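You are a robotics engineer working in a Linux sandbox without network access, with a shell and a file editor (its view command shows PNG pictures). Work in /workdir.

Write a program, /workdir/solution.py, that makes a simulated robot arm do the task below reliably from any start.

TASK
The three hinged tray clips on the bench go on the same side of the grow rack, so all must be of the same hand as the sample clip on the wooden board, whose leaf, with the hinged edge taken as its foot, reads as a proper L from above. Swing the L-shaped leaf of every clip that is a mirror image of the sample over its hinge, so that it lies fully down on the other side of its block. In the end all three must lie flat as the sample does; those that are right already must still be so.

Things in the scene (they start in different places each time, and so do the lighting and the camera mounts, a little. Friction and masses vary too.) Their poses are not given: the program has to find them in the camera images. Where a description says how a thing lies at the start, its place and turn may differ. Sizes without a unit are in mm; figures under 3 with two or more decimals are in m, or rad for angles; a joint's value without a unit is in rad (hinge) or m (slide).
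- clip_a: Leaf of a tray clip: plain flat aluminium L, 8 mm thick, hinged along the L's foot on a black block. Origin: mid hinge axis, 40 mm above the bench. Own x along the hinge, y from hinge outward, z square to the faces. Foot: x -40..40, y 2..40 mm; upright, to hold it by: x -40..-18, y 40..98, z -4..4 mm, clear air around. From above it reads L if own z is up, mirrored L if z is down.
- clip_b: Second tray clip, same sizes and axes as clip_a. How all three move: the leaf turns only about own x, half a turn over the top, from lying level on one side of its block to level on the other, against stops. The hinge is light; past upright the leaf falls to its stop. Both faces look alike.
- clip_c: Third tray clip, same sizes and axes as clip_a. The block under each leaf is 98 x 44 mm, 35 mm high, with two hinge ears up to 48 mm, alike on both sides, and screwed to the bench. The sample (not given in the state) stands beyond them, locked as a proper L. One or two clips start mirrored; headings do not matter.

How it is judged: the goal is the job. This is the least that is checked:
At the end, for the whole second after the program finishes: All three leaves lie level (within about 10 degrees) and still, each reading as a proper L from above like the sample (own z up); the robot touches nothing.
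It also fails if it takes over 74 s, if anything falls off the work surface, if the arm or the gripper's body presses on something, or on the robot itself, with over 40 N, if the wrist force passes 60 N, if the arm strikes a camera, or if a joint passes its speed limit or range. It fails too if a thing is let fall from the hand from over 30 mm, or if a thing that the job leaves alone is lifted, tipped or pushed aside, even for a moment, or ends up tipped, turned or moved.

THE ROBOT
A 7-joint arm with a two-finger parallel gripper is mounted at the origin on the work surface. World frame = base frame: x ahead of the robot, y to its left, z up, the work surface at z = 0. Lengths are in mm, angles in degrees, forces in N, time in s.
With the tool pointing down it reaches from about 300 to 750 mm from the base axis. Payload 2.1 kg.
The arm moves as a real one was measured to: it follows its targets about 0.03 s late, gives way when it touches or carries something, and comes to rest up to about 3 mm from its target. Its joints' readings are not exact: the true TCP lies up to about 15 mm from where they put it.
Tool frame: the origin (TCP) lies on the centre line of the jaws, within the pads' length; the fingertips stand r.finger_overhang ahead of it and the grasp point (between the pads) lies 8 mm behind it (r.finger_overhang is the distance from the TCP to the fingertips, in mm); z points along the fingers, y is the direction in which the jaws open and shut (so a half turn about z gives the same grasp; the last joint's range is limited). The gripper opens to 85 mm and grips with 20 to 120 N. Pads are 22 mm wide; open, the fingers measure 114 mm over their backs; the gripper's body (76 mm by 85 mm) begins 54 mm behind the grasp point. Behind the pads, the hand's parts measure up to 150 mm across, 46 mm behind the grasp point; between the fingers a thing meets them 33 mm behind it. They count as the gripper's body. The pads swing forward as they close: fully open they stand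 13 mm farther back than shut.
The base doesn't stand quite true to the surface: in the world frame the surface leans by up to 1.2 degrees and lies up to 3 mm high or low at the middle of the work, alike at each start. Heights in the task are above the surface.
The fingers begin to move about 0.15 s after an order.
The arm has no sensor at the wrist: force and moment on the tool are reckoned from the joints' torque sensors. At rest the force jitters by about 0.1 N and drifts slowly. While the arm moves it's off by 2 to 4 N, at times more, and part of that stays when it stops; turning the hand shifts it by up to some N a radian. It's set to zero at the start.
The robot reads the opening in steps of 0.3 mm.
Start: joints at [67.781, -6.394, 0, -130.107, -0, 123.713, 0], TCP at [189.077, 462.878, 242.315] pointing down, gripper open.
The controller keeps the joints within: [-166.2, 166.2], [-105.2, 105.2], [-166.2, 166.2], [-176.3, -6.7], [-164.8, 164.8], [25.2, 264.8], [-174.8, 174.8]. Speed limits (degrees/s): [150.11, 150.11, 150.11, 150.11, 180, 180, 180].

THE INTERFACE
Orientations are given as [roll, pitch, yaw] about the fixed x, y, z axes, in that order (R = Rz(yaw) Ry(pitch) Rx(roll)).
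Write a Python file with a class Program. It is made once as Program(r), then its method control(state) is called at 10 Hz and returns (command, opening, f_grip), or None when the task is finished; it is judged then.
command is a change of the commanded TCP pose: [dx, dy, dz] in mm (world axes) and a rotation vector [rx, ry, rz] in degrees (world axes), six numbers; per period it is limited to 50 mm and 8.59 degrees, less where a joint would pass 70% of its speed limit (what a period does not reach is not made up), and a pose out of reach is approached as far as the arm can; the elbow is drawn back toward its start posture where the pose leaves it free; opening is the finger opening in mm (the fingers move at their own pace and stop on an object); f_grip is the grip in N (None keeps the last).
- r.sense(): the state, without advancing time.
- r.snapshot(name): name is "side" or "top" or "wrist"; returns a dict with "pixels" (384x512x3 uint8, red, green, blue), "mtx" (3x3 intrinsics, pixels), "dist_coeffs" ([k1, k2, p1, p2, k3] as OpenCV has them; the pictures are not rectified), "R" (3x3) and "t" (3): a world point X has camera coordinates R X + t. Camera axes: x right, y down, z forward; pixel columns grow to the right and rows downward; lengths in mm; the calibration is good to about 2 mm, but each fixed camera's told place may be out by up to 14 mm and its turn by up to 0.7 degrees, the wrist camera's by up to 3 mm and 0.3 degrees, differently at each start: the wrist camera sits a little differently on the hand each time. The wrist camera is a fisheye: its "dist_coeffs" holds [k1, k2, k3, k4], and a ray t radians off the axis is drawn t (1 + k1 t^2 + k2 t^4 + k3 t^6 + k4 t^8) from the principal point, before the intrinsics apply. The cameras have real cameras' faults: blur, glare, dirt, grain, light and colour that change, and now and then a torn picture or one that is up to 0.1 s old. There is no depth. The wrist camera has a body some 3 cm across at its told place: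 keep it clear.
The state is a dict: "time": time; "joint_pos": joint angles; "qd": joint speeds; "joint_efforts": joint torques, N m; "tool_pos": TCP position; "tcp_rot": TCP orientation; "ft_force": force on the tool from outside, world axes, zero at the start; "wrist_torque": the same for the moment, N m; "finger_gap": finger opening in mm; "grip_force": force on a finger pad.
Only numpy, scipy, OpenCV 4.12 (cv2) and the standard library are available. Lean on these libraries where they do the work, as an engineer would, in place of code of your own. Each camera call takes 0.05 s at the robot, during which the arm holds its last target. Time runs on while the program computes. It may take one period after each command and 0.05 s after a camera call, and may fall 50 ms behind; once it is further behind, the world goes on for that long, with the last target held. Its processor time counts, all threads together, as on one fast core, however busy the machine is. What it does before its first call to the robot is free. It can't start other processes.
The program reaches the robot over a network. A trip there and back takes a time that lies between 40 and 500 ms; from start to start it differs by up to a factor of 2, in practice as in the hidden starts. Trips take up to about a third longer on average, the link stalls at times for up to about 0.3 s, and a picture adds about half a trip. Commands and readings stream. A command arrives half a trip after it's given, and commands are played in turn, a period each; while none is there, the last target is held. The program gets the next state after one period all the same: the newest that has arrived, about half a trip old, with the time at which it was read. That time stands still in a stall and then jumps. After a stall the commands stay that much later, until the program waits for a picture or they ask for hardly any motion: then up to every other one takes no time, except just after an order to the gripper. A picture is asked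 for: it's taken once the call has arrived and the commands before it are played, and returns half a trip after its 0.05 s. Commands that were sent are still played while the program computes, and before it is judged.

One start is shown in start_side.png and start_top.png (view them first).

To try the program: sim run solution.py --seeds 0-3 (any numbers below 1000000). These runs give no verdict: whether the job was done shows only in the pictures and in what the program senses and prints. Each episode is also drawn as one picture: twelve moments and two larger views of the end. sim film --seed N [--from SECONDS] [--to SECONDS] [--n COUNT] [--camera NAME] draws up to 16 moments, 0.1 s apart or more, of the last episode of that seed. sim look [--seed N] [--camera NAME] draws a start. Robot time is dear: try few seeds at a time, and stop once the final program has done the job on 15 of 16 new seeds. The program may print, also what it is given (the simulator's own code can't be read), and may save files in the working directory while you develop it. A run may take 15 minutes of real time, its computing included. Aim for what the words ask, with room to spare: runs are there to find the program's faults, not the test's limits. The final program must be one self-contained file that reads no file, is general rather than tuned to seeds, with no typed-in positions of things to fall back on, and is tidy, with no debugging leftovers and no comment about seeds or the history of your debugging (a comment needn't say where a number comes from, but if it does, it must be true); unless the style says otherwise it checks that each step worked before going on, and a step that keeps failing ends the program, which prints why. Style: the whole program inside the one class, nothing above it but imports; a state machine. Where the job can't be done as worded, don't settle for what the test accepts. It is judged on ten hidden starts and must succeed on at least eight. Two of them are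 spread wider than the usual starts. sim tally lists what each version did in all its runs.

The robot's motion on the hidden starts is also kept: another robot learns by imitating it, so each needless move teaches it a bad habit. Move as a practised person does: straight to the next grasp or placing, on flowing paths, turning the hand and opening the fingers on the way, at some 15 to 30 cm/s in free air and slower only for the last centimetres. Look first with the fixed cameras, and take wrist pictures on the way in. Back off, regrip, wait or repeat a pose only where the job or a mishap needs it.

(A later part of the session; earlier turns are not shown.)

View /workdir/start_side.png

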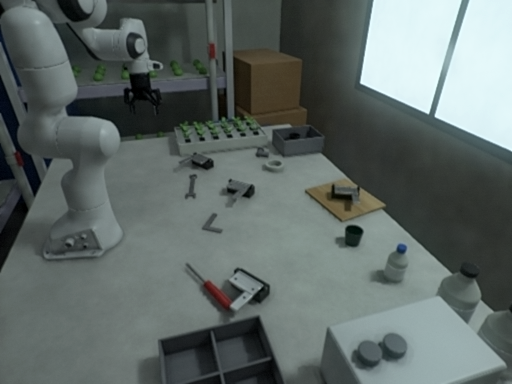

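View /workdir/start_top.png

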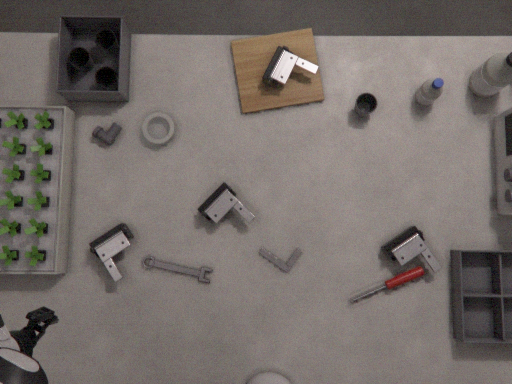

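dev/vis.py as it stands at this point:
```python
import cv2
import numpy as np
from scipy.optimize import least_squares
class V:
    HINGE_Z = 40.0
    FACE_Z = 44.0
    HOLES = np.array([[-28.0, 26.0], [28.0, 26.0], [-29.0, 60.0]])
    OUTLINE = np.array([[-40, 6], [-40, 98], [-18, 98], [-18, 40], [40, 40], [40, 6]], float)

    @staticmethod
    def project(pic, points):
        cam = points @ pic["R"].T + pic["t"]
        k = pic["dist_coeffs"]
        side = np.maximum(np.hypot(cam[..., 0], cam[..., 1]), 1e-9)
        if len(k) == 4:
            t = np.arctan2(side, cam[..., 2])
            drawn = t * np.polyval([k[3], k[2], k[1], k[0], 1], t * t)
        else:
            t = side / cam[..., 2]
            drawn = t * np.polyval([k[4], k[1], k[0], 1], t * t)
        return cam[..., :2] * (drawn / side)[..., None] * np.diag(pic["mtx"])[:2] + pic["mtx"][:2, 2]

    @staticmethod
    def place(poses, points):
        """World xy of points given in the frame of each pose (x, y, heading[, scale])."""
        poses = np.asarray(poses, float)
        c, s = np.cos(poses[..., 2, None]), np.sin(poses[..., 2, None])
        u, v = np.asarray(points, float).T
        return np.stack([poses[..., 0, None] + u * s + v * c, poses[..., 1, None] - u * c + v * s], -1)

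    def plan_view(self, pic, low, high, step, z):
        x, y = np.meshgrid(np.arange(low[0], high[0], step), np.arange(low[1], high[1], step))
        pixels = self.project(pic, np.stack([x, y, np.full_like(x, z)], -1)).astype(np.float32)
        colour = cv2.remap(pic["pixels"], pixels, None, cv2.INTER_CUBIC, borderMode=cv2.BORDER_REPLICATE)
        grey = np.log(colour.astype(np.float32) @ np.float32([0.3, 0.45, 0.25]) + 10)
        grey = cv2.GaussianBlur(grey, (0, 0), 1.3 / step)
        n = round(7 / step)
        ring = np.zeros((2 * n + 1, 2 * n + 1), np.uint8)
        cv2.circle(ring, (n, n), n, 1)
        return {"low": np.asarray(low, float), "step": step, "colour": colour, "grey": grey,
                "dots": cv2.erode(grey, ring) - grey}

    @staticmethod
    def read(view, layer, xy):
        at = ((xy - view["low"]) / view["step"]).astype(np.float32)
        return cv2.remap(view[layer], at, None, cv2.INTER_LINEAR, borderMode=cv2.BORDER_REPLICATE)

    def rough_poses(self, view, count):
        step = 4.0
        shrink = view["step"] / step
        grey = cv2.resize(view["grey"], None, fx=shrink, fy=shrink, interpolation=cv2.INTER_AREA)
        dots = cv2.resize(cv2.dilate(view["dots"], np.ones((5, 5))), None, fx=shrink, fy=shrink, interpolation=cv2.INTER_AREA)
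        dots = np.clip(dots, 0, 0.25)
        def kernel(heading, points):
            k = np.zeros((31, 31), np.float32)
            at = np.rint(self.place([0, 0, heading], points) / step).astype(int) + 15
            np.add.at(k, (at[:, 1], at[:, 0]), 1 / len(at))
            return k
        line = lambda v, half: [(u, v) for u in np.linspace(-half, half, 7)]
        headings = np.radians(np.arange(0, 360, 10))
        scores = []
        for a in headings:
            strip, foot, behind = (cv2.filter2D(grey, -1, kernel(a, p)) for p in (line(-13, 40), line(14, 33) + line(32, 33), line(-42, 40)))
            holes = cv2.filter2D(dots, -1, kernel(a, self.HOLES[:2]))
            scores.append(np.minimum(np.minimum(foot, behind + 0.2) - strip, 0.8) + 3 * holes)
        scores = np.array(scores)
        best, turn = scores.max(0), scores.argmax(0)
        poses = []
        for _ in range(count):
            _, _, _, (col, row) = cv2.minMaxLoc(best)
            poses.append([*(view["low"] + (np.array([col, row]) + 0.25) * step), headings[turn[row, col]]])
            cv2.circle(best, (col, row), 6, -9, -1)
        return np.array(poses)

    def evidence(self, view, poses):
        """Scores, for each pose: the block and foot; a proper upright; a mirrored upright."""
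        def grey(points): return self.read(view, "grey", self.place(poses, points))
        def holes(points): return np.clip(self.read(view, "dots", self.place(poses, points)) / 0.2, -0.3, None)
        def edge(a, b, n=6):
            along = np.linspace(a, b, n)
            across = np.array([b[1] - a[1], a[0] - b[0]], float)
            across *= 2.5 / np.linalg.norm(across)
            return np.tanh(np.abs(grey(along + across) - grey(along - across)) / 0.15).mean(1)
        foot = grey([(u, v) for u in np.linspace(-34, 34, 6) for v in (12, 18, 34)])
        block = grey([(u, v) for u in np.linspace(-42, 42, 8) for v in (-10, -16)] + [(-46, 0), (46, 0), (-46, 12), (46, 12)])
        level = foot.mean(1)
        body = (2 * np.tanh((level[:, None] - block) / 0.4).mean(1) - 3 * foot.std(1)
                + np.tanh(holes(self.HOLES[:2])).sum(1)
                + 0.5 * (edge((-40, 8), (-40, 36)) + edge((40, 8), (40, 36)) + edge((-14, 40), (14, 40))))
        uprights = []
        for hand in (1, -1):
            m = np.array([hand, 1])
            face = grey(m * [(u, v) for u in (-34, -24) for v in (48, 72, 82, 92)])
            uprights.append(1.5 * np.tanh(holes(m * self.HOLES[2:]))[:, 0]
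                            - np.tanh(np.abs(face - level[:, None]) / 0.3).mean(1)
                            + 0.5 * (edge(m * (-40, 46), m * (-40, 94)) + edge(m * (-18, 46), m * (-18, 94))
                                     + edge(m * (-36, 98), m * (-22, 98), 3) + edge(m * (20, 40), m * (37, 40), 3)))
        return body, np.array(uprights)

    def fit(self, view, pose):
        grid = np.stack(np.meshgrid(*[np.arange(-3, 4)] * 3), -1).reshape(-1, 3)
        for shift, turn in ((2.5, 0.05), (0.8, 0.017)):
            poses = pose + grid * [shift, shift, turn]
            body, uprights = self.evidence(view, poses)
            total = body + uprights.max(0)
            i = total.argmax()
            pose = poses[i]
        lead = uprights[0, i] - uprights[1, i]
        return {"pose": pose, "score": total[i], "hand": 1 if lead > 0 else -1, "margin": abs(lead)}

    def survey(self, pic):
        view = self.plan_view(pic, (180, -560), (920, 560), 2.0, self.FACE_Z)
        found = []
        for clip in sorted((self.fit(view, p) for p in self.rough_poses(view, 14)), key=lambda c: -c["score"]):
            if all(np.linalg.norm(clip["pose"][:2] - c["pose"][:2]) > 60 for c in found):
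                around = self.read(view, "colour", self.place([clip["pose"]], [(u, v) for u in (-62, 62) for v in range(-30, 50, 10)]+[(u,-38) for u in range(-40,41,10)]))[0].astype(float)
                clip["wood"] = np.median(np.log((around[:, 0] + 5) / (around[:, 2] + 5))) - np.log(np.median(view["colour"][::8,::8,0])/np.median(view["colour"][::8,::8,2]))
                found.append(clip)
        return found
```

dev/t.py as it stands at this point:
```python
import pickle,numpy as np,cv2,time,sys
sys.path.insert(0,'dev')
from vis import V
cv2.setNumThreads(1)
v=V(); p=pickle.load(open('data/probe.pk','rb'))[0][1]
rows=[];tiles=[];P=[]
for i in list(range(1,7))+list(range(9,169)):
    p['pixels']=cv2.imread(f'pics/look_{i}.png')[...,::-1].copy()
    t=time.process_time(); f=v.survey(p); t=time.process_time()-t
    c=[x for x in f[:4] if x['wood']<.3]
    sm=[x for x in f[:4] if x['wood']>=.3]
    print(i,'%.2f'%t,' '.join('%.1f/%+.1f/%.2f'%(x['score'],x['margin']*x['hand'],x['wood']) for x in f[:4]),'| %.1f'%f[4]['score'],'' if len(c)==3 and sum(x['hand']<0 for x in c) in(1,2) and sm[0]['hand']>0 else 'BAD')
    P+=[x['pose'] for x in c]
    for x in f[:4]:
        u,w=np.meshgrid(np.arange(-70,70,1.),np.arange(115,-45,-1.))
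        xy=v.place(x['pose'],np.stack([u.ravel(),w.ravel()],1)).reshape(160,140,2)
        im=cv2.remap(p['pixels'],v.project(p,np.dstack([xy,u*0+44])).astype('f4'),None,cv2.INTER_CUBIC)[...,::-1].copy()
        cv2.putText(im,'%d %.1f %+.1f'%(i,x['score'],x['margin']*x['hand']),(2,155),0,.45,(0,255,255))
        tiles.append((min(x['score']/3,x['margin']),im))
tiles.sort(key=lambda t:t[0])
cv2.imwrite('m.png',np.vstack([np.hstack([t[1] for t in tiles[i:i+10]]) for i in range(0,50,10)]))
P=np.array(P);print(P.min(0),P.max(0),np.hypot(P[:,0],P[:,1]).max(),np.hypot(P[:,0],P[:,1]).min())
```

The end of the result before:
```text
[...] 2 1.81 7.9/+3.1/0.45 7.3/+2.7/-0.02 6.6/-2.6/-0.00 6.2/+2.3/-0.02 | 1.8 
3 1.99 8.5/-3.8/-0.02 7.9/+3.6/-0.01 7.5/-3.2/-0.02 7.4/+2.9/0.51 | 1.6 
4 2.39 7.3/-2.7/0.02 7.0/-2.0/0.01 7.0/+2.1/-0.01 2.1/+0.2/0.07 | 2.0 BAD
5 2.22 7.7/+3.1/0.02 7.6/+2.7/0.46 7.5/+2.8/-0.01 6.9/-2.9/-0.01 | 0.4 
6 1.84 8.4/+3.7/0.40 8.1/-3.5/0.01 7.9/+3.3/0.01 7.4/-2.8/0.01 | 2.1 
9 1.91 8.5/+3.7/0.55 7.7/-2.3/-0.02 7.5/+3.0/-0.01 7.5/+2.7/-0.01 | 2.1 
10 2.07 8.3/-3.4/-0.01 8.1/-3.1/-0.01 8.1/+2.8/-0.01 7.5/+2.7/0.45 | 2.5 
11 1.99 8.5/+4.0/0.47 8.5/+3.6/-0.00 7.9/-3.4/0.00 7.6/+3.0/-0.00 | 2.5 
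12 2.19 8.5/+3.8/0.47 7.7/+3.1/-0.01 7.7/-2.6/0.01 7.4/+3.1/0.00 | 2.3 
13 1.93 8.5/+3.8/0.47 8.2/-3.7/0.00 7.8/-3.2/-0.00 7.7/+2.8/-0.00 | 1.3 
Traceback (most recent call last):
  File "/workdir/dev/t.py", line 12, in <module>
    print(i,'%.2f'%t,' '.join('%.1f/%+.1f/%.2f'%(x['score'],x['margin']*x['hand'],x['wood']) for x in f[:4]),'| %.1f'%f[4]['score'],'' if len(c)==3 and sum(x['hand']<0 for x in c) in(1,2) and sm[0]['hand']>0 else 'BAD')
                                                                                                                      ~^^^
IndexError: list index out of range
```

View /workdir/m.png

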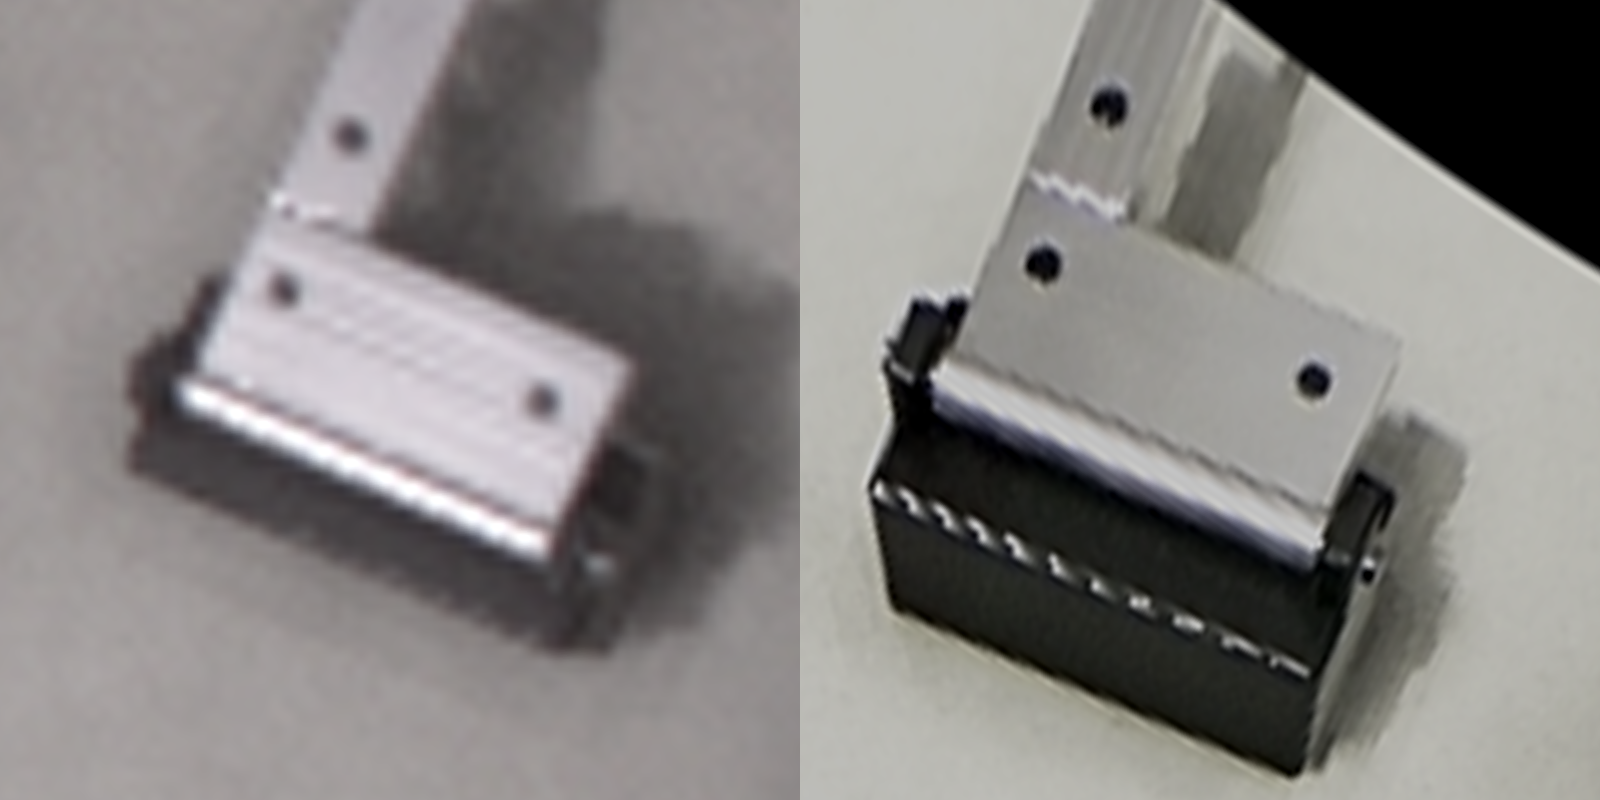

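```bash
cd /workdir; cat > dev/p.py <<'E'
import pickle,numpy as np,cv2,time,sys,cProfile
sys.path.insert(0,'dev')
from vis import V
cv2.setNumThreads(1)
v=V(); p=pickle.load(open('data/probe.pk','rb'))[0][1]
t=time.process_time();cProfile.run('v.survey(p)',sort='tottime');print(time.process_time()-t)
E
python3 dev/p.py | head -22; OPENBLAS_NUM_THREADS=1 python3 dev/p.py | tail -1
```

```text
         35354 function calls (35346 primitive calls) in 2.266 seconds

   Ordered by: internal time

   ncalls  tottime  percall  cumtime  percall filename:lineno(function)
      144    1.723    0.012    1.723    0.012 {filter2D}
        1    0.204    0.204    0.210    0.210 vis.py:10(project)
      976    0.086    0.000    0.087    0.000 shape_base.py:380(stack)
      961    0.068    0.000    0.094    0.000 vis.py:23(place)
      818    0.028    0.000    0.028    0.000 {remap}
      817    0.018    0.000    0.040    0.000 vis.py:43(read)
        1    0.017    0.017    1.809    1.809 vis.py:48(rough_poses)
      508    0.013    0.000    0.021    0.000 function_base.py:26(linspace)
       29    0.009    0.000    0.009    0.000 {method 'argmax' of 'numpy.ndarray' objects}
      308    0.009    0.000    0.108    0.000 vis.py:79(edge)
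      861    0.007    0.000    0.007    0.000 {method 'reduce' of 'numpy.ufunc' objects}
      144    0.006    0.000    0.044    0.000 vis.py:54(kernel)
       28    0.006    0.000    0.153    0.005 vis.py:75(evidence)
     1476    0.005    0.000    0.005    0.000 {method 'astype' of 'numpy.ndarray' objects}
     2268    0.005    0.000    0.005    0.000 {built-in method numpy.asarray}
      144    0.004    0.000    0.004    0.000 {method 'at' of 'numpy.ufunc' objects}
      435    0.004    0.000    0.011    0.000 _methods.py:117(_mean)
2.009366834
Exception ignored on flushing sys.stdout:
BrokenPipeError: [Errno 32] Broken pipe
```

```bash
cd /workdir; python3 - <<'E'
s=open('dev/vis.py').read()
a=s.index('    def rough_poses'); b=s.index('    def evidence')
s=s[:a]+'''    def rough_poses(self, view, count):
        step, pad = 4.0, 18
        skip = round(step / view["step"])
        grey = cv2.blur(view["grey"], (2 * skip - 1,) * 2)[::skip, ::skip]
        dots = np.clip(cv2.dilate(view["dots"], np.ones((2 * skip + 1,) * 2))[::skip, ::skip], 0, 0.2)
        rows, cols = grey.shape
        grey, dots = np.pad(grey, pad, "edge"), np.pad(dots, pad)

        def shifted(layer, heading, points):
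            offsets = np.rint(self.place([0, 0, heading], points) / step).astype(int) + pad
            return np.array([layer[j:j + rows, i:i + cols] for i, j in offsets])

        headings = np.radians(np.arange(0, 360, 10))
        scores = []
        for heading in headings:
            block = shifted(grey, heading, [(u, -13) for u in (-36, -12, 12, 36)]).max(0)
            foot = shifted(grey, heading, [(-28, 13), (28, 13), (0, 13), (-12, 30), (12, 30)]).min(0)
            holes = shifted(dots, heading, [*self.HOLES, self.HOLES[2] * [-1, 1]])
            scores.append(np.minimum(foot - block, 0.5) + 2 * (holes[0] + holes[1] + holes[2:].max(0)))
        scores = np.array(scores)
        best = scores.max(0)
        poses = []
        for _ in range(count):
            col, row = cv2.minMaxLoc(best)[3]
            poses.append([*(view["low"] + step * np.array([col, row])), headings[scores[:, row, col].argmax()]])
            cv2.circle(best, (col, row), 6, -9, -1)
        return poses

'''+s[b:]
s=s.replace('''        x, y = np.meshgrid(np.arange(low[0], high[0], step), np.arange(low[1], high[1], step))
        pixels = self.project(pic, np.stack([x, y, np.full_like(x, z)], -1)).astype(np.float32)
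''','''        coarse = 4
        x, y = np.meshgrid(*(np.arange(a, b, coarse * step) + (coarse - 1) / 2 * step for a, b in zip(low, high)))
        pixels = self.project(pic, np.stack([x, y, np.full_like(x, z)], -1)).astype(np.float32)
        pixels = cv2.resize(pixels, None, fx=coarse, fy=coarse)
''').replace('view, 14','view, 10')
open('dev/vis.py','w').write(s)
s=open('dev/t.py').read()
s=s.replace("sm[0]['hand']>0","sm[0]['hand']>0 and f[3]['score']>6 and f[4]['score']<3").replace("<.3","<.2").replace(">=.3",">=.2").replace("f=v.survey(p);","f=v.survey(p)+[{'score':0}];")
open('dev/t.py','w').write(s)
E
python3 dev/t.py > t.log; head -3 t.log; grep BAD t.log; tail -1 t.log; python3 - <<'E'
import re,numpy as np
w=np.array([float(x) for l in open('/workdir/t.log') for x in re.findall(r'/[+-][\d.]+/(\S+)',l)])
print(np.sort(w[w<.2])[-5:],np.sort(w[w>=.2])[:8])
E
```

View /workdir/m.png

```text
1 0.29 8.5/-3.7/0.01 8.4/+3.6/0.43 8.1/+3.6/0.01 7.8/+2.9/0.01 | 0.0 
2 0.20 7.8/+3.1/0.46 7.4/+2.6/-0.02 6.5/-2.6/-0.00 6.2/+2.2/-0.02 | 1.8 
3 0.21 8.5/-3.8/-0.00 8.0/+3.6/0.00 7.5/-3.1/-0.01 7.3/+2.9/0.52 | 3.6 BAD
3 0.21 8.5/-3.8/-0.00 8.0/+3.6/0.00 7.5/-3.1/-0.01 7.3/+2.9/0.52 | 3.6 BAD
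5 0.40 7.8/+2.8/0.47 7.7/+3.1/0.02 7.6/+2.9/-0.01 6.9/-2.9/-0.02 | 3.2 BAD
12 0.15 8.5/+3.9/0.45 7.7/+3.2/-0.00 7.6/-2.6/0.01 7.4/+3.2/0.00 | 3.6 BAD
15 0.21 8.5/+3.7/0.49 8.5/+3.5/-0.01 8.3/-4.0/-0.01 7.7/+2.8/-0.00 | 3.4 BAD
23 0.22 7.4/+2.8/-0.01 7.1/-2.4/-0.01 6.8/-2.3/-0.00 5.2/+0.7/0.47 | 0.9 BAD
24 0.22 8.2/+3.4/0.39 7.6/+2.3/-0.00 7.5/-3.0/0.01 7.4/-3.1/0.00 | 3.7 BAD
25 0.23 8.6/+3.8/0.41 7.8/-3.1/-0.01 7.7/+3.0/-0.00 6.8/-2.5/-0.00 | 3.1 BAD
32 0.21 8.0/+3.1/0.54 7.9/-3.0/-0.00 7.7/+2.4/-0.01 7.2/+2.4/-0.00 | 3.2 BAD
33 0.19 7.9/+3.0/0.01 7.7/-2.2/0.00 7.7/+3.1/0.58 7.5/-2.5/-0.00 | 3.5 BAD
34 0.19 8.5/+3.9/0.43 7.3/+2.4/-0.00 7.2/+2.9/-0.01 7.0/-2.3/-0.01 | 3.1 BAD
35 0.18 8.7/+4.2/0.46 8.2/-3.8/-0.01 8.0/+2.9/0.00 6.9/+2.4/-0.02 | 3.4 BAD
36 0.17 8.5/+3.3/0.46 8.1/-3.2/0.00 7.8/+2.5/-0.00 7.5/-3.1/-0.01 | 3.7 BAD
44 0.19 8.6/-3.8/-0.00 8.3/-3.5/-0.00 8.3/+3.5/-0.00 5.2/+0.9/0.19 | 0.0 BAD
50 0.18 8.4/+3.7/0.00 8.3/+3.1/-0.01 8.2/-3.7/-0.00 5.2/+0.9/0.44 | 3.1 BAD
54 0.20 8.4/+3.7/0.50 8.0/+3.0/-0.00 7.8/-2.7/-0.01 7.1/-3.3/0.01 | 3.8 BAD
55 0.17 8.6/+3.8/0.45 7.9/-3.0/-0.01 7.9/+3.1/-0.01 7.8/+2.7/-0.00 | 3.7 BAD
56 0.18 8.5/+3.8/0.34 8.4/-3.4/-0.01 8.3/+3.7/-0.03 8.3/-3.3/0.01 | 3.3 BAD
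58 0.18 8.3/+3.5/0.46 7.7/-3.3/-0.01 7.2/-2.5/-0.01 7.0/+2.5/-0.01 | 3.8 BAD
61 0.21 8.3/+3.2/0.42 7.7/+2.8/0.00 7.4/-2.3/-0.01 7.1/-2.5/0.00 | 3.4 BAD
62 0.18 8.4/+3.7/-0.02 8.4/+3.9/0.39 7.8/+3.0/-0.01 7.7/-2.8/-0.01 | 3.1 BAD
66 0.19 8.3/+3.6/0.45 7.7/-3.4/-0.01 7.4/+2.7/-0.01 6.8/+2.5/-0.01 | 3.3 BAD
69 0.24 8.7/-3.6/-0.00 8.6/+3.7/0.46 8.1/+3.4/-0.00 7.7/+2.7/-0.00 | 4.4 BAD
71 0.20 8.6/+3.7/-0.00 8.5/+3.7/0.00 8.3/+3.6/0.53 8.0/-3.6/-0.00 | 3.3 BAD
73 0.23 8.5/+4.0/-0.01 8.4/-3.5/-0.00 8.0/+3.0/0.00 5.9/+1.0/0.40 | 1.2 BAD
75 0.20 8.2/+3.5/0.41 7.9/-4.0/-0.01 7.9/-3.3/-0.00 7.5/+3.0/0.00 | 3.0 BAD
77 0.20 8.5/-3.6/-0.00 8.3/+3.6/0.39 8.2/+3.1/-0.01 8.0/+2.6/-0.01 | 3.1 BAD
83 0.17 7.8/-3.0/0.00 7.7/+3.0/-0.00 7.6/+2.3/0.00 5.2/+0.7/0.42 | 2.7 BAD
86 0.28 8.7/+3.7/-0.00 8.5/+3.6/-0.00 8.4/-3.5/-0.01 5.5/+0.6/0.52 | 1.4 BAD
91 0.21 8.6/+3.4/-0.01 8.5/+3.8/0.19 8.0/+3.1/-0.03 6.9/-2.4/-0.02 | 0.0 BAD
96 0.21 8.3/-3.2/-0.00 7.9/+3.7/0.51 7.4/-2.1/-0.00 6.8/+2.8/-0.00 | 4.0 BAD
97 0.24 8.4/+3.4/0.35 8.1/+3.5/-0.01 7.7/-3.0/0.02 7.1/-2.5/0.01 | 3.0 BAD
98 0.23 8.6/-4.0/0.00 8.4/+3.6/0.48 7.5/+2.3/0.01 6.4/-2.5/-0.01 | 4.1 BAD
101 0.19 8.4/+4.0/-0.03 7.9/-3.2/-0.01 7.7/-3.0/-0.01 7.2/+2.6/0.50 | 3.8 BAD
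102 0.15 8.2/-3.2/-0.00 8.2/+3.1/0.51 7.9/+2.7/0.00 7.8/-2.9/-0.00 | 3.3 BAD
107 0.22 8.6/+3.7/0.47 8.0/+2.8/0.01 7.3/+2.4/0.01 5.8/-2.3/-0.01 | 3.7 BAD
109 0.21 8.2/+3.9/-0.00 7.8/-3.1/-0.02 7.6/+2.9/0.53 7.0/+1.9/-0.00 | 3.7 BAD
112 0.21 8.4/+3.5/0.44 8.2/-3.3/-0.01 7.8/+2.8/-0.02 7.4/-2.4/-0.01 | 3.8 BAD
117 0.23 8.2/+3.2/-0.01 7.5/-2.9/-0.01 7.4/-3.4/-0.01 6.9/+2.3/0.65 | 3.2 BAD
119 0.22 8.6/+3.8/-0.01 8.3/+3.5/0.34 7.4/+2.3/0.00 6.8/-2.4/-0.00 | 3.2 BAD
120 0.19 8.4/+3.9/0.49 8.2/-3.0/-0.00 7.4/+3.4/-0.00 7.1/-2.7/0.00 | 3.1 BAD
121 0.21 7.5/-3.1/0.01 7.4/+3.3/0.00 6.3/-1.9/0.01 5.4/+1.2/0.39 | 2.7 BAD
123 0.22 8.4/+3.6/0.46 8.1/+3.8/-0.00 8.0/-3.3/-0.00 7.6/-2.8/0.01 | 3.3 BAD
125 0.24 8.2/+3.7/0.40 8.0/-3.2/-0.01 7.8/+3.7/-0.02 7.8/-3.3/-0.02 | 3.2 BAD
126 0.28 8.3/+3.9/0.37 7.9/+3.0/-0.01 7.8/-3.3/-0.01 6.9/-2.9/-0.02 | 3.1 BAD
129 0.26 8.2/+3.6/-0.00 8.2/+3.7/0.35 7.7/+3.3/-0.00 7.0/-2.2/-0.00 | 4.1 BAD
132 0.16 8.3/+3.9/0.37 7.7/-2.8/-0.02 7.3/+2.5/-0.02 7.2/-2.9/-0.02 | 3.3 BAD
133 0.18 8.0/-3.6/-0.00 7.7/+2.7/0.00 7.7/+3.8/0.32 6.7/+2.6/0.01 | 3.8 BAD
136 0.17 7.8/-3.1/-0.01 7.5/+3.3/-0.02 7.3/-3.7/-0.01 7.3/+2.2/0.50 | 3.7 BAD
139 0.15 8.5/-3.6/-0.00 8.5/-3.4/-0.00 8.4/+3.5/0.50 8.2/+3.4/0.01 | 3.8 BAD
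141 0.17 8.2/+3.5/0.45 7.8/+2.7/0.00 7.6/+2.8/-0.00 7.4/-3.1/0.00 | 3.2 BAD
143 0.16 8.5/-3.7/-0.03 8.3/+3.9/-0.01 7.8/+3.1/0.17 7.7/+2.4/-0.05 | 2.1 BAD
146 0.17 8.5/+4.2/-0.01 7.9/-3.2/-0.00 7.5/-2.3/0.00 7.1/+2.0/0.44 | 3.3 BAD
147 0.20 8.5/-3.5/-0.01 8.3/+3.8/-0.00 8.3/+3.5/0.53 7.5/+2.7/-0.02 | 4.6 BAD
149 0.23 8.3/+3.7/0.36 8.0/-3.1/-0.01 7.9/+2.5/-0.01 7.2/+2.6/-0.01 | 4.0 BAD
153 0.23 8.3/+3.6/0.30 8.2/-3.4/-0.00 7.8/-3.0/0.00 7.2/+2.7/0.00 | 3.1 BAD
160 0.19 8.7/+4.0/0.47 8.0/-3.0/-0.01 7.8/-2.7/0.00 6.9/+2.7/0.01 | 3.5 BAD
161 0.18 7.8/+2.9/0.00 7.7/+3.2/-0.01 7.6/-2.3/-0.00 7.0/+2.2/0.39 | 3.0 BAD
162 0.19 8.7/-3.4/-0.01 8.1/+3.6/-0.02 7.9/+3.4/0.37 7.8/-3.0/-0.02 | 3.1 BAD
164 0.18 8.4/+3.6/0.31 8.1/+3.3/-0.01 7.7/-3.2/-0.02 6.9/+2.4/-0.02 | 3.5 BAD
[ 3.522e+02 -4.439e+02 -2.010e-01] [878.9        441.           6.17465238] 878.9018432111745 418.9107064757357
[0.02 0.03 0.17 0.19 0.19] [0.21 0.25 0.26 0.27 0.27 0.28 0.3  0.3 ]
```

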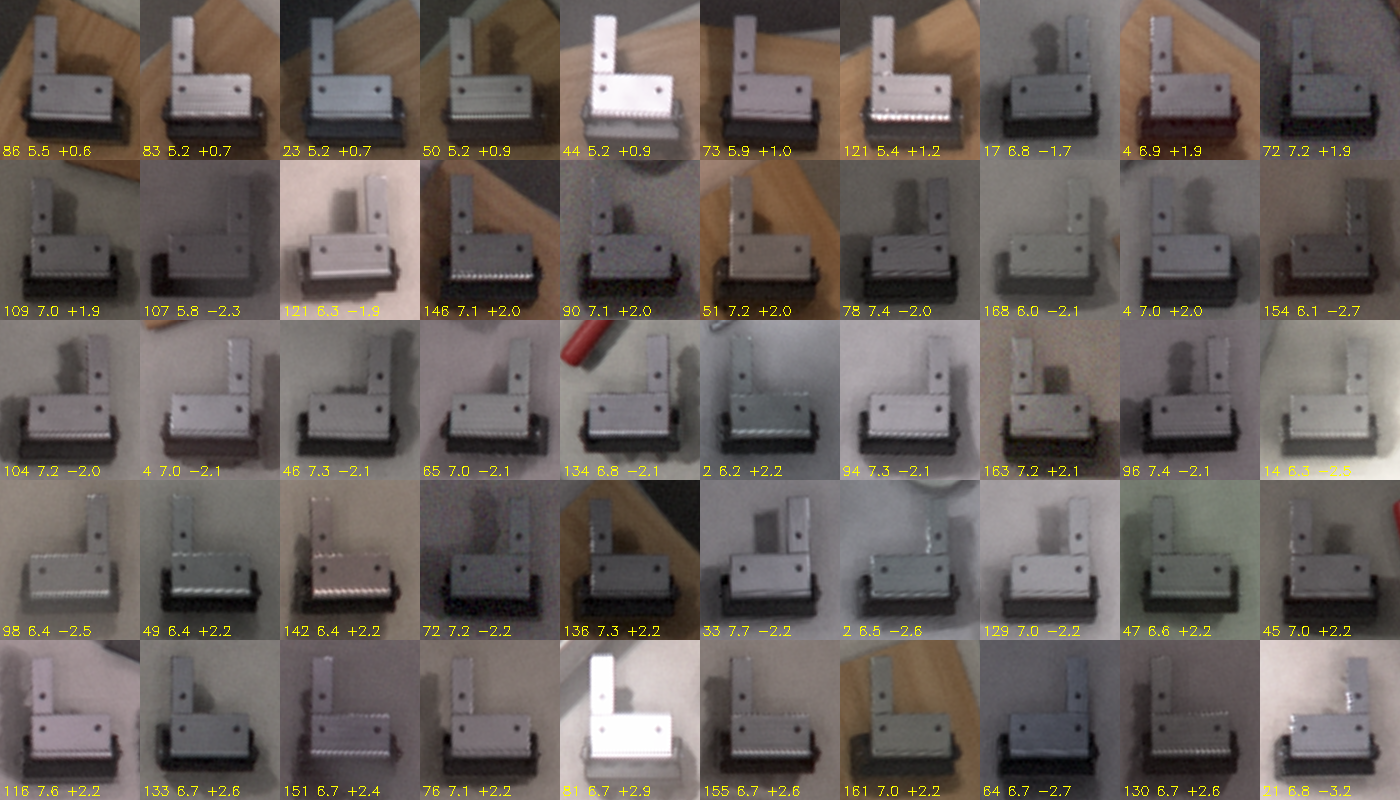

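```bash
cd /workdir; cat > solution.py <<'E'
import cv2
import numpy as np
from scipy.spatial.transform import Rotation


class Program:
    """Swings the leaf of every mirrored tray clip over its hinge.

    The top camera finds the clips and their hands; the wrist camera fixes each mirrored
    one on the way in. The fingers pinch the upright lightly by its edges and carry it
    along a half circle, hand pointing down, so that the leaf pivots between the pads.

    States: survey -> approach -> look -> descend -> grip -> swing -> release, then
    approach for the next clip, or withdraw -> verify after the last.

    A clip's pose is (x, y, heading) of the middle of its hinge. Its frame has v along the
    heading, from the hinge out over the leaf, and u to the right of that, seen from above.
    Lengths are in mm and angles in rad.
    """

    PERIOD = 0.1
    TRIES = 3

    # The clip. Points are (u, v) on a proper leaf; a mirrored leaf has u negated.
    PROPER, MIRRORED = 1, -1
    FACE_Z = 44.0
    HALF_THICKNESS = 4.0
    UPRIGHT_WIDTH = 22.0
    HOLES = np.array([[-28.0, 26.0], [28.0, 26.0], [-29.0, 60.0]])
    HOLD = np.array([-29.0, 82.0])

    # Limits on the scores of _fit.
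    CLEAR_SCORE = 5.0
    FAINT_SCORE = 3.5
    CLEAR_MARGIN = 1.3

    # The hand and its motion.
    OPENING = 50.0
    FULL_OPENING = 85.0
    GRIP_FORCE = 20.0
    PAD_DEPTH = 12.0        # fingertips below the middle of the leaf
    SET_DOWN_GAP = 3.0      # the swing ends this far above level, so as not to press on the stop
    LOOK_Z = 145.0
    END_Z = 190.0
    BASE_CLEARANCE = 360.0
    WRIST_RANGE = np.radians(145)
    FREE_SPEED = 280.0
    SWING_SPEED = 170.0
    TURN_SPEED = np.radians(65)
    ACCELERATION = 600.0
    FORCE_LIMIT = 35.0

    def __init__(self, r):
        cv2.setNumThreads(1)
        self.r = r
        self.state = self._survey
        self.ticks = 0
        self.now = None
        self.target = None      # commanded x, y, z, yaw
        self.path = []
        self.opening = self.FULL_OPENING
        self.rest_force = np.zeros(3)
        self.clips = []
        self.todo = []
        self.clip = None

    def control(self, state):
        self.now = state
        if self.target is None:
            self.target = np.append(state["tool_pos"], np.radians(state["tcp_rot"][2]))
        self.ticks += 1
        while self.state is not None:
            following = self.state()
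            if following == self.state:
                step = self.path.pop(0) - self.target if self.path else np.zeros(4)
                self.target = self.target + step
                return [*step[:3], 0.0, 0.0, np.degrees(step[3])], self.opening, self.GRIP_FORCE
            self.state, self.ticks = following, 0
        return None

    # ---- States. Each returns the state to be in next; None ends the program. ----

    def _survey(self):
        """Find the three clips in the top picture and list those that need a visit."""
        clips = self._find_clips(self.r.snapshot("top"))
        clear = len(clips) == 3 and all(self._is_clear(c) for c in clips)
        if not clear and self.ticks < self.TRIES:
            return self._survey
        if len(clips) < 3:
            return self._stop(f"the top camera shows only {len(clips)} of the three clips")
        self.clips = clips
        self.todo = [c for c in clips if c["hand"] == self.MIRRORED or not self._is_clear(c)] or list(clips)
        return self._next_clip()

    def _approach(self):
        if self._force() > self.FORCE_LIMIT:
            return self._stop("the arm met something on its way to a clip")
        return self._approach if self.path else self._look

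    def _look(self):
        """Fix the clip in the wrist picture and plan the way down to its upright."""
        if self.ticks == 0:
            return self._look
        seen = self._locate(self.r.snapshot("wrist"), self.clip)
        if seen is None or not seen["precise"]:
            return self._look if self.ticks < self.TRIES else self._retry("the wrist camera cannot make out the clip")
        self.clip.update(seen)
        if self.clip["hand"] == self.PROPER:
            return self._next_clip()
        self.rest_force = self.now["ft_force"]
        grasp = self._swing_points(np.zeros(1))[0]
        above = np.append(grasp[:2], grasp[2] + 0.6 * (self.target[2] - grasp[2]))
        self._plan(self._curve(self.target[:3], above, above, grasp), self.FREE_SPEED, self._grasp_yaw())
        return self._descend

    def _descend(self):
        if self._force() > self.FORCE_LIMIT / 2:
            return self._retry("the fingers met something on the way down")
        return self._descend if self.path else self._grip

    def _grip(self):
        self.opening = 0.0
        if self._holding():
            end = np.pi - self.SET_DOWN_GAP / self.HOLD[1]
            self._plan(self._swing_points(np.linspace(0, end, 100)), self.SWING_SPEED)
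            return self._swing
        if self._missed() or self.ticks > 25:
            return self._retry("the fingers did not get hold of the upright")
        return self._grip

    def _swing(self):
        if self._missed():
            return self._retry("the leaf slipped from the fingers")
        if self._force() > self.FORCE_LIMIT:
            return self._retry("the leaf does not swing freely")
        return self._swing if self.path else self._release

    def _release(self):
        self.opening = self.OPENING
        if self._missed():
            return self._retry("the leaf slipped from the fingers")
        if self.now["finger_gap"] > self.UPRIGHT_WIDTH + 8:
            self.clip.update(pose=self.clip["pose"] + [0, 0, np.pi], hand=self.PROPER)
            return self._next_clip()
        return self._release if self.ticks < 25 else self._stop("the fingers do not open")

    def _let_go(self):
        """After a mishap: free the fingers, then go up for a fresh look."""
        self.opening = self.OPENING
        if self.now["finger_gap"] > self.OPENING - 5:
            return self._start_approach()
        return self._let_go if self.ticks < 25 else self._stop("the fingers do not open")

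    def _withdraw(self):
        if self.now["tool_pos"][2] > self.LOOK_Z - 50:
            self.opening = self.FULL_OPENING
        return self._withdraw if self.path else self._verify

    def _verify(self):
        """Look at the result; a clip that still reads as mirrored is done again."""
        last = self._locate(self.r.snapshot("wrist"), self.clip)
        if last is None and self.ticks < self.TRIES:
            return self._verify
        top = self.r.snapshot("top")
        views = [(last if clip is self.clip else None) or self._locate(top, clip) for clip in self.clips]
        self.todo = [c for c, seen in zip(self.clips, views) if seen and seen["hand"] == self.MIRRORED]
        if not self.todo:
            hidden = views.count(None)
            print("Done: all three leaves lie as a proper L" + (f" ({hidden} out of sight at the end)" if hidden else ""))
            return None
        for clip, seen in zip(self.clips, views):
            if seen and seen["hand"] == self.MIRRORED:
                clip.update(seen, failures=clip["failures"] + 1)
                if clip["failures"] >= self.TRIES:
                    return self._stop("a leaf does not stay turned over")
        return self._next_clip()

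    # ---- Transitions ----

    def _next_clip(self):
        if not self.todo:
            self._plan(self._curve(self.target[:3], np.append(self.target[:2], self.END_Z)), self.FREE_SPEED)
            return self._withdraw
        self.todo.sort(key=lambda c: np.linalg.norm(c["pose"][:2] - self.target[:2]))
        self.clip = self.todo.pop(0)
        return self._start_approach()

    def _start_approach(self):
        """Plan one sweep to the place over the upright where the wrist camera sees the clip."""
        yaw = self._grasp_yaw()
        # The camera rides on the tool's -x side; the fingers hide what lies far to +x.
        camera_over_hinge = np.cos(yaw - self.clip["pose"][2]) > 0
        spot = self.HOLD * [self.clip["hand"], 1] - [0, 0 if camera_over_hinge else 50]
        spot[1] -= 15 * self.clip["failures"]
        start, end = self.target[:3], np.append(self._place(self.clip["pose"], [spot])[0], self.LOOK_Z)
        middle = (start + end) / 2
        middle[:2] *= max(1.0, 2 * self.BASE_CLEARANCE / np.linalg.norm(middle[:2]) - 1)
        if start[2] < self.LOOK_Z - 10:
            above = np.append(start[:2], self.LOOK_Z + 20)
            middle[2] = above[2]
            points = self._curve(start, above, above, middle, end)
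        else:
            points = self._curve(start, middle, end)
        self.opening = self.OPENING
        self._plan(points, self.FREE_SPEED, yaw)
        return self._approach

    def _retry(self, why):
        self.path = []
        self.clip["failures"] += 1
        if self.clip["failures"] >= self.TRIES:
            return self._stop(why)
        print(f"Trying again: {why}")
        return self._let_go

    @staticmethod
    def _stop(why):
        print(f"Stopped: {why}")
        return None

    # ---- Touch ----

    def _force(self):
        return np.linalg.norm(self.now["ft_force"] - self.rest_force)

    def _holding(self):
        return abs(self.now["finger_gap"] - self.UPRIGHT_WIDTH) < 4 and self.now["grip_force"] > self.GRIP_FORCE / 2

    def _missed(self):
        return self.now["finger_gap"] < self.UPRIGHT_WIDTH - 7

    # ---- Motion ----

    def _grasp_yaw(self):
        """The nearest yaw that has the jaws along the hinge and the last joint well in range."""
        x, y, heading = self.clip["pose"]
        bearing = np.arctan2(y, x)
        yaws = bearing + (heading - bearing) % np.pi - np.array([0, np.pi])
        return min(yaws, key=lambda yaw: (abs(yaw - bearing) > self.WRIST_RANGE, abs(yaw - self.target[3])))

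    def _swing_points(self, angles):
        """TCP positions that hold the mirrored leaf at these angles above level."""
        u, radius = self.HOLD * [self.MIRRORED, 1]
        xy = self._place(self.clip["pose"], [(u, radius * np.cos(a)) for a in angles])
        level = self.clip["face_z"] - self.HALF_THICKNESS - self.PAD_DEPTH + self.r.finger_overhang
        return np.column_stack([xy, level + radius * np.sin(angles)])

    @staticmethod
    def _curve(*controls):
        """Points along a Bezier curve."""
        t = np.linspace(0, 1, 100)[:, None]
        points = list(controls)
        while len(points) > 1:
            points = [(1 - t) * a + t * b for a, b in zip(points, points[1:])]
        return points[0]

    def _plan(self, points, speed, yaw=None):
        """Set one target per period along the points, easing in and out and turning on the way."""
        turn = 0.0 if yaw is None else yaw - self.target[3]
        run = np.append(0, np.cumsum(np.linalg.norm(np.diff(points, axis=0), axis=1)))
        ramp = np.pi / 2 * speed / self.ACCELERATION
        cruise = max(run[-1] / speed, abs(turn) / self.TURN_SPEED)
        ramp = max(min(ramp, np.sqrt(cruise * ramp)), self.PERIOD)
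        count = int(np.ceil((max(cruise, ramp) + ramp) / self.PERIOD))
        t = (np.arange(count) + 0.5) * self.PERIOD
        pace = 1 - np.cos(np.pi * np.minimum(np.minimum(t, t[::-1]) / ramp, 1))
        share = np.cumsum(pace) / pace.sum()
        xyz = [np.interp(share * run[-1], run, column) for column in points.T]
        self.path = list(np.column_stack([*xyz, self.target[3] + share * turn]))

    # ---- Vision ----

    def _find_clips(self, picture):
        """The three best matches on the bench, leaving out the sample on its wooden board."""
        view = self._plan_view(picture, (200, -560), (1000, 560), 2.0)
        matches = [self._fit(view, pose) for pose in self._rough_poses(view, np.radians(np.arange(0, 360, 10)), 10)]
        clips = []
        for match in sorted(matches, key=lambda m: -m["score"]):
            if (match["score"] > self.FAINT_SCORE and not self._on_wood(view, match["pose"])
                    and all(np.linalg.norm(match["pose"][:2] - c["pose"][:2]) > 60 for c in clips)):
                clips.append({**match, "face_z": self.FACE_Z, "failures": 0})
        return clips[:3]

    def _on_wood(self, view, pose):
        """Whether the ground on all sides of a block is redder than the bench."""
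        def redness(colours):
            colours = colours.reshape(-1, 3) + 5.0
            return np.log(colours[:, 0] / colours[:, 2])
        border = [(u, v) for u in (-60, 60) for v in range(-30, 41, 10)] + [(u, -36) for u in range(-40, 41, 10)]
        around = redness(self._read(view, "colour", self._place([pose], border)))
        return np.median(around) - np.median(redness(view["colour"][::8, ::8])) > 0.1

    def _locate(self, picture, clip):
        """The clip near where it is thought to be, whichever side its leaf lies on, or None."""
        centre, heading = clip["pose"][:2], clip["pose"][2]
        view = self._plan_view(picture, centre - 144, centre + 144, 1.0)
        headings = heading + np.add.outer([0, np.pi], [-0.1, 0, 0.1]).ravel()
        poses = [p for p in self._rough_poses(view, headings, 4) if np.linalg.norm(p[:2] - centre) < 50]
        match = max((self._fit(view, p) for p in poses), key=lambda m: m["score"], default=None)
        if match is None or not self._is_clear(match):
            return None
        return {**match, **self._measure(view, match, -picture["R"].T @ picture["t"])}

    def _measure(self, view, match, eye):
        """Exact pose and height of a leaf, from the place and size of its pattern of holes."""
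        model = self.HOLES * [match["hand"], 1]
        found = self._place(match["pose"], model)
        window = np.stack(np.meshgrid(*[np.arange(-6, 6.1, 0.5)] * 2), -1)
        reach = np.linalg.norm(window, axis=-1)
        for _ in range(3):
            for hole in found:
                grey = self._read(view, "grey", hole + window)
                rim = np.median(grey[(reach > 5.5) & (reach < 7)])
                weight = np.maximum(rim - grey - 0.3 * (rim - grey[reach < 6].min()), 0) * (reach < 6) + 1e-9
                hole += np.tensordot(weight, window, 2) / weight.sum()
        terms = np.column_stack([np.ones(3), model[:, 1] - 1j * model[:, 0]])
        (origin, axis), misfit = np.linalg.lstsq(terms, found @ [1, 1j], rcond=None)[:2]
        size = abs(axis)
        xy = eye[:2] + ([origin.real, origin.imag] - eye[:2]) / size
        face_z = eye[2] - (eye[2] - self.FACE_Z) / size
        return {"pose": np.append(xy, np.angle(axis)), "face_z": face_z, "misfit": np.sqrt(misfit[0]),
                "precise": misfit[0] < 1.5 ** 2 and abs(face_z - self.FACE_Z) < 25}

    def _is_clear(self, match):
        return match["score"] > self.CLEAR_SCORE and match["margin"] > self.CLEAR_MARGIN

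    def _rough_poses(self, view, headings, count):
        """Likely poses on a coarse grid: a lighter foot with holes in it, next to a dark block."""
        step, pad = 4.0, 18
        skip = round(step / view["step"])
        grey = cv2.blur(view["grey"], (2 * skip - 1,) * 2)[::skip, ::skip]
        dots = np.clip(cv2.dilate(view["dots"], np.ones((2 * skip + 1,) * 2))[::skip, ::skip], 0, 0.2)
        rows, cols = grey.shape
        grey, dots = np.pad(grey, pad, "edge"), np.pad(dots, pad)

        def shifted(layer, heading, points):
            offsets = np.rint(self._place([0, 0, heading], points) / step).astype(int) + pad
            return np.array([layer[j:j + rows, i:i + cols] for i, j in offsets])

        scores = []
        for heading in headings:
            block = shifted(grey, heading, [(u, -13) for u in (-36, -12, 12, 36)]).max(0)
            foot = shifted(grey, heading, [(-28, 13), (28, 13), (0, 13), (-12, 30), (12, 30)]).min(0)
            holes = shifted(dots, heading, [*self.HOLES, self.HOLES[2] * [-1, 1]])
            scores.append(np.minimum(foot - block, 0.5) + 2 * (holes[0] + holes[1] + holes[2:].max(0)))
        scores = np.array(scores)
        best = scores.max(0)
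        poses = []
        for _ in range(count):
            col, row = cv2.minMaxLoc(best)[3]
            poses.append(np.append(view["low"] + step * np.array([col, row]), headings[scores[:, row, col].argmax()]))
            cv2.circle(best, (col, row), 6, -9, -1)
        return poses

    def _fit(self, view, pose):
        """The best pose near a rough one, with its hand and how far that hand leads the other."""
        grid = np.stack(np.meshgrid(*[np.arange(-3, 4)] * 3), -1).reshape(-1, 3)
        for shift, turn in ((2.5, 0.05), (0.8, 0.017)):
            poses = pose + grid * [shift, shift, turn]
            proper, mirrored = self._scores(view, poses)
            total = np.maximum(proper, mirrored)
            i = total.argmax()
            pose = poses[i]
        lead = proper[i] - mirrored[i]
        return {"pose": pose, "score": total[i], "margin": abs(lead),
                "hand": self.PROPER if lead > 0 else self.MIRRORED}

    def _scores(self, view, poses):
        """How well a proper and a mirrored clip at each pose explain the view."""
        def grey(points):
            return self._read(view, "grey", self._place(poses, points))

        def holes(points):
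            dots = self._read(view, "dots", self._place(poses, points))
            return np.tanh(np.maximum(dots / 0.2, -0.3)).sum(1)

        def edges(*lines):
            total = 0
            for a, b in lines:
                along = np.linspace(a, b, 5)
                across = 2.5 * np.array([b[1] - a[1], a[0] - b[0]]) / np.hypot(*np.subtract(a, b))
                total += np.tanh(np.abs(grey(along + across) - grey(along - across)) / 0.15).mean(1)
            return total / 2

        foot = grey([(u, v) for u in np.linspace(-34, 34, 6) for v in (12, 18, 34)])
        block = grey([(u, v) for u in np.linspace(-42, 42, 8) for v in (-10, -16)]
                     + [(u, v) for u in (-46, 46) for v in (0, 12)])
        level = foot.mean(1, keepdims=True)
        body = (2 * np.tanh((level - block) / 0.4).mean(1) - 3 * foot.std(1) + holes(self.HOLES[:2])
                + edges([(-40, 8), (-40, 36)], [(40, 8), (40, 36)], [(-14, 40), (14, 40)]))
        scores = []
        for hand in (self.PROPER, self.MIRRORED):
            side = np.array([hand, 1])
            upright = grey(side * [(u, v) for u in (-34, -24) for v in (48, 72, 82, 92)])
            outline = side * [[(-40, 46), (-40, 94)], [(-18, 46), (-18, 94)], [(-36, 98), (-22, 98)], [(20, 40), (37, 40)]]
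            scores.append(body + 1.5 * holes(side * self.HOLES[2:]) + edges(*outline)
                          - np.tanh(np.abs(upright - level) / 0.3).mean(1))
        return scores

    def _plan_view(self, picture, low, high, step):
        """The picture redrawn on the plane of the leaves: colour, log grey and small dark dots."""
        coarse = 4
        x, y = np.meshgrid(*(np.arange(a, b, coarse * step) + (coarse - 1) / 2 * step for a, b in zip(low, high)))
        pixels = self._project(picture, np.dstack([x, y, np.full_like(x, self.FACE_Z)]))
        pixels = cv2.resize(pixels.astype(np.float32), None, fx=coarse, fy=coarse)
        colour = cv2.remap(picture["pixels"], pixels, None, cv2.INTER_CUBIC, borderMode=cv2.BORDER_REPLICATE)
        grey = np.log(cv2.cvtColor(colour.astype(np.float32), cv2.COLOR_RGB2GRAY) + 10)
        grey = cv2.GaussianBlur(grey, (0, 0), 1.3 / step)
        radius = round(7 / step)
        ring = cv2.circle(np.zeros((2 * radius + 1,) * 2, np.uint8), (radius, radius), radius, 1)
        return {"low": np.asarray(low, float), "step": step, "colour": colour, "grey": grey,
                "dots": cv2.erode(grey, ring) - grey}

    @staticmethod
    def _project(picture, points):
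        """Pixel coordinates of a grid of world points."""
        seen = (points @ picture["R"].T + picture["t"]).reshape(-1, 1, 3)
        lens = cv2.fisheye if len(picture["dist_coeffs"]) == 4 else cv2
        pixels = lens.projectPoints(seen, np.zeros(3), np.zeros(3), picture["mtx"], picture["dist_coeffs"])[0]
        return pixels.reshape(*points.shape[:-1], 2)

    @staticmethod
    def _read(view, layer, xy):
        at = ((xy - view["low"]) / view["step"]).astype(np.float32)
        return cv2.remap(view[layer], at, None, cv2.INTER_LINEAR, borderMode=cv2.BORDER_REPLICATE)

    @staticmethod
    def _place(poses, points):
        """World x, y of (u, v) points, for one clip pose or an array of them."""
        x, y, heading = np.asarray(poses, float).T[..., None]
        u, v = np.asarray(points, float).T
        c, s = np.cos(heading), np.sin(heading)
        return np.stack([x + u * s + v * c, y - u * c + v * s], -1)
E
sed -i '/^from scipy/d' solution.py
cat > dev/wrap.py <<'E'

import pickle, time, os
Base = Program
class Rec:
    def __init__(s, r, o): s.r=r; s.o=o; s.finger_overhang=r.finger_overhang
    def snapshot(s, n):
        p=s.r.snapshot(n); s.o.pics.append((n,p,dict(s.o.clip) if s.o.clip else None,s.o.state.__name__)); return p
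class Program(Base):
    def __init__(s, r):
        s.pics=[]; s.log=[]; Base.__init__(s, Rec(r,s)); s.last=None
    def _locate(s,p,c):
        m=Base._locate(s,p,c)
        print('  locate',len(p['dist_coeffs']),None if m is None else {k:np.round(v,2).tolist() for k,v in m.items()}); return m
    def _find_clips(s,p):
        f=Base._find_clips(s,p); print([(np.round(c['pose'],2).tolist(),round(float(c['score']),1),round(float(c['margin']*c['hand']),1)) for c in f]); return f
    def control(s, st):
        out=Base.control(s, st)
        name=s.state.__name__ if s.state else 'end'
        s.log.append((name,st,s.target.copy(),dict(s.clip) if s.clip else None))
        if out is None:
            seq=[];
            for n,x,_,_ in s.log:
                f=np.linalg.norm(x['ft_force'])
                if not seq or seq[-1][0]!=n: seq.append([n,x['time'],f])
                seq[-1][2]=max(seq[-1][2],f)
            print(' '.join('%s@%.1f(%.0fN)'%(a[1:],b,c) for a,b,c in seq))
            k=len(os.listdir('data')); pickle.dump((s.pics,s.log),open('data/run%03d.pk'%k,'wb')); print('saved',k)
        return out
E
cat solution.py dev/wrap.py > dev/rec.py; sim run dev/rec.py --seeds 0-1
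```

```text
seed 0: stopped at 4.06 s: the program stopped with an error, or used up its computing time (4.06 s, 0.26 s of it while the program computed)
  peaks (forces smoothed over 0.04 s; joint_speed as a share of its limit): {'wrist_N': 1.12, 'joint_speed': 0.22}
  printed:
    Traceback (most recent call last):
    numpy._core._exceptions._UFuncOutputCastingError: Cannot cast ufunc 'multiply' output from dtype('float64') to dtype('bool') with casting rule 'same_kind'
    
    During handling of the above exception, another exception occurred:
    
    Traceback (most recent call last):
      File "/workdir/dev/rec.py", line 449, in control
        out=Base.control(s, st)
      File "/workdir/dev/rec.py", line 72, in control
        following = self.state()
      File "/workdir/dev/rec.py", line 103, in _look
        seen = self._locate(self.r.snapshot("wrist"), self.clip)
      File "/workdir/dev/rec.py", line 445, in _locate
        print('  locate',len(p['dist_coeffs']),None if m is None else {k:np.round(v,2).tolist() for k,v in m.items()}); return m
                                                                         ~~~~~~~~^^^^^
    numpy._core._exceptions._UFuncOutputCastingError: Cannot cast ufunc 'multiply' output from dtype('float64') to dtype('bool') with casting rule 'same_kind'
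    [([405.7, -235.2, 2.32], 8.4, -3.7), ([426.5, 387.3, 5.87], 8.0, 3.6), ([644.2, -26.9, 2.54], 7.7, 2.9)]
seed 1: stopped at 3.47 s: the program stopped with an error, or used up its computing time (3.47 s, 0.29 s of it while the program computed)
  peaks (forces smoothed over 0.04 s; joint_speed as a share of its limit): {'wrist_N': 1.15, 'joint_speed': 0.31}
  printed:
    Traceback (most recent call last):
    numpy._core._exceptions._UFuncOutputCastingError: Cannot cast ufunc 'multiply' output from dtype('float64') to dtype('bool') with casting rule 'same_kind'
    
    During handling of the above exception, another exception occurred:
    
    Traceback (most recent call last):
      File "/workdir/dev/rec.py", line 449, in control
        out=Base.control(s, st)
      File "/workdir/dev/rec.py", line 72, in control
        following = self.state()
      File "/workdir/dev/rec.py", line 103, in _look
        seen = self._locate(self.r.snapshot("wrist"), self.clip)
      File "/workdir/dev/rec.py", line 445, in _locate
        print('  locate',len(p['dist_coeffs']),None if m is None else {k:np.round(v,2).tolist() for k,v in m.items()}); return m
                                                                         ~~~~~~~~^^^^^
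    numpy._core._exceptions._UFuncOutputCastingError: Cannot cast ufunc 'multiply' output from dtype('float64') to dtype('bool') with casting rule 'same_kind'
    [([512.1, -246.3, 0.89], 7.6, 2.7), ([648.0, 125.0, 1.36], 7.0, -2.9), ([420.8, 261.0, 2.86], 6.4, 2.5)]
seed 0 drawn, picture: /workdir/pics/film_3_0.png
seed 1 drawn, picture: /workdir/pics/film_3_1.png
2 run
```

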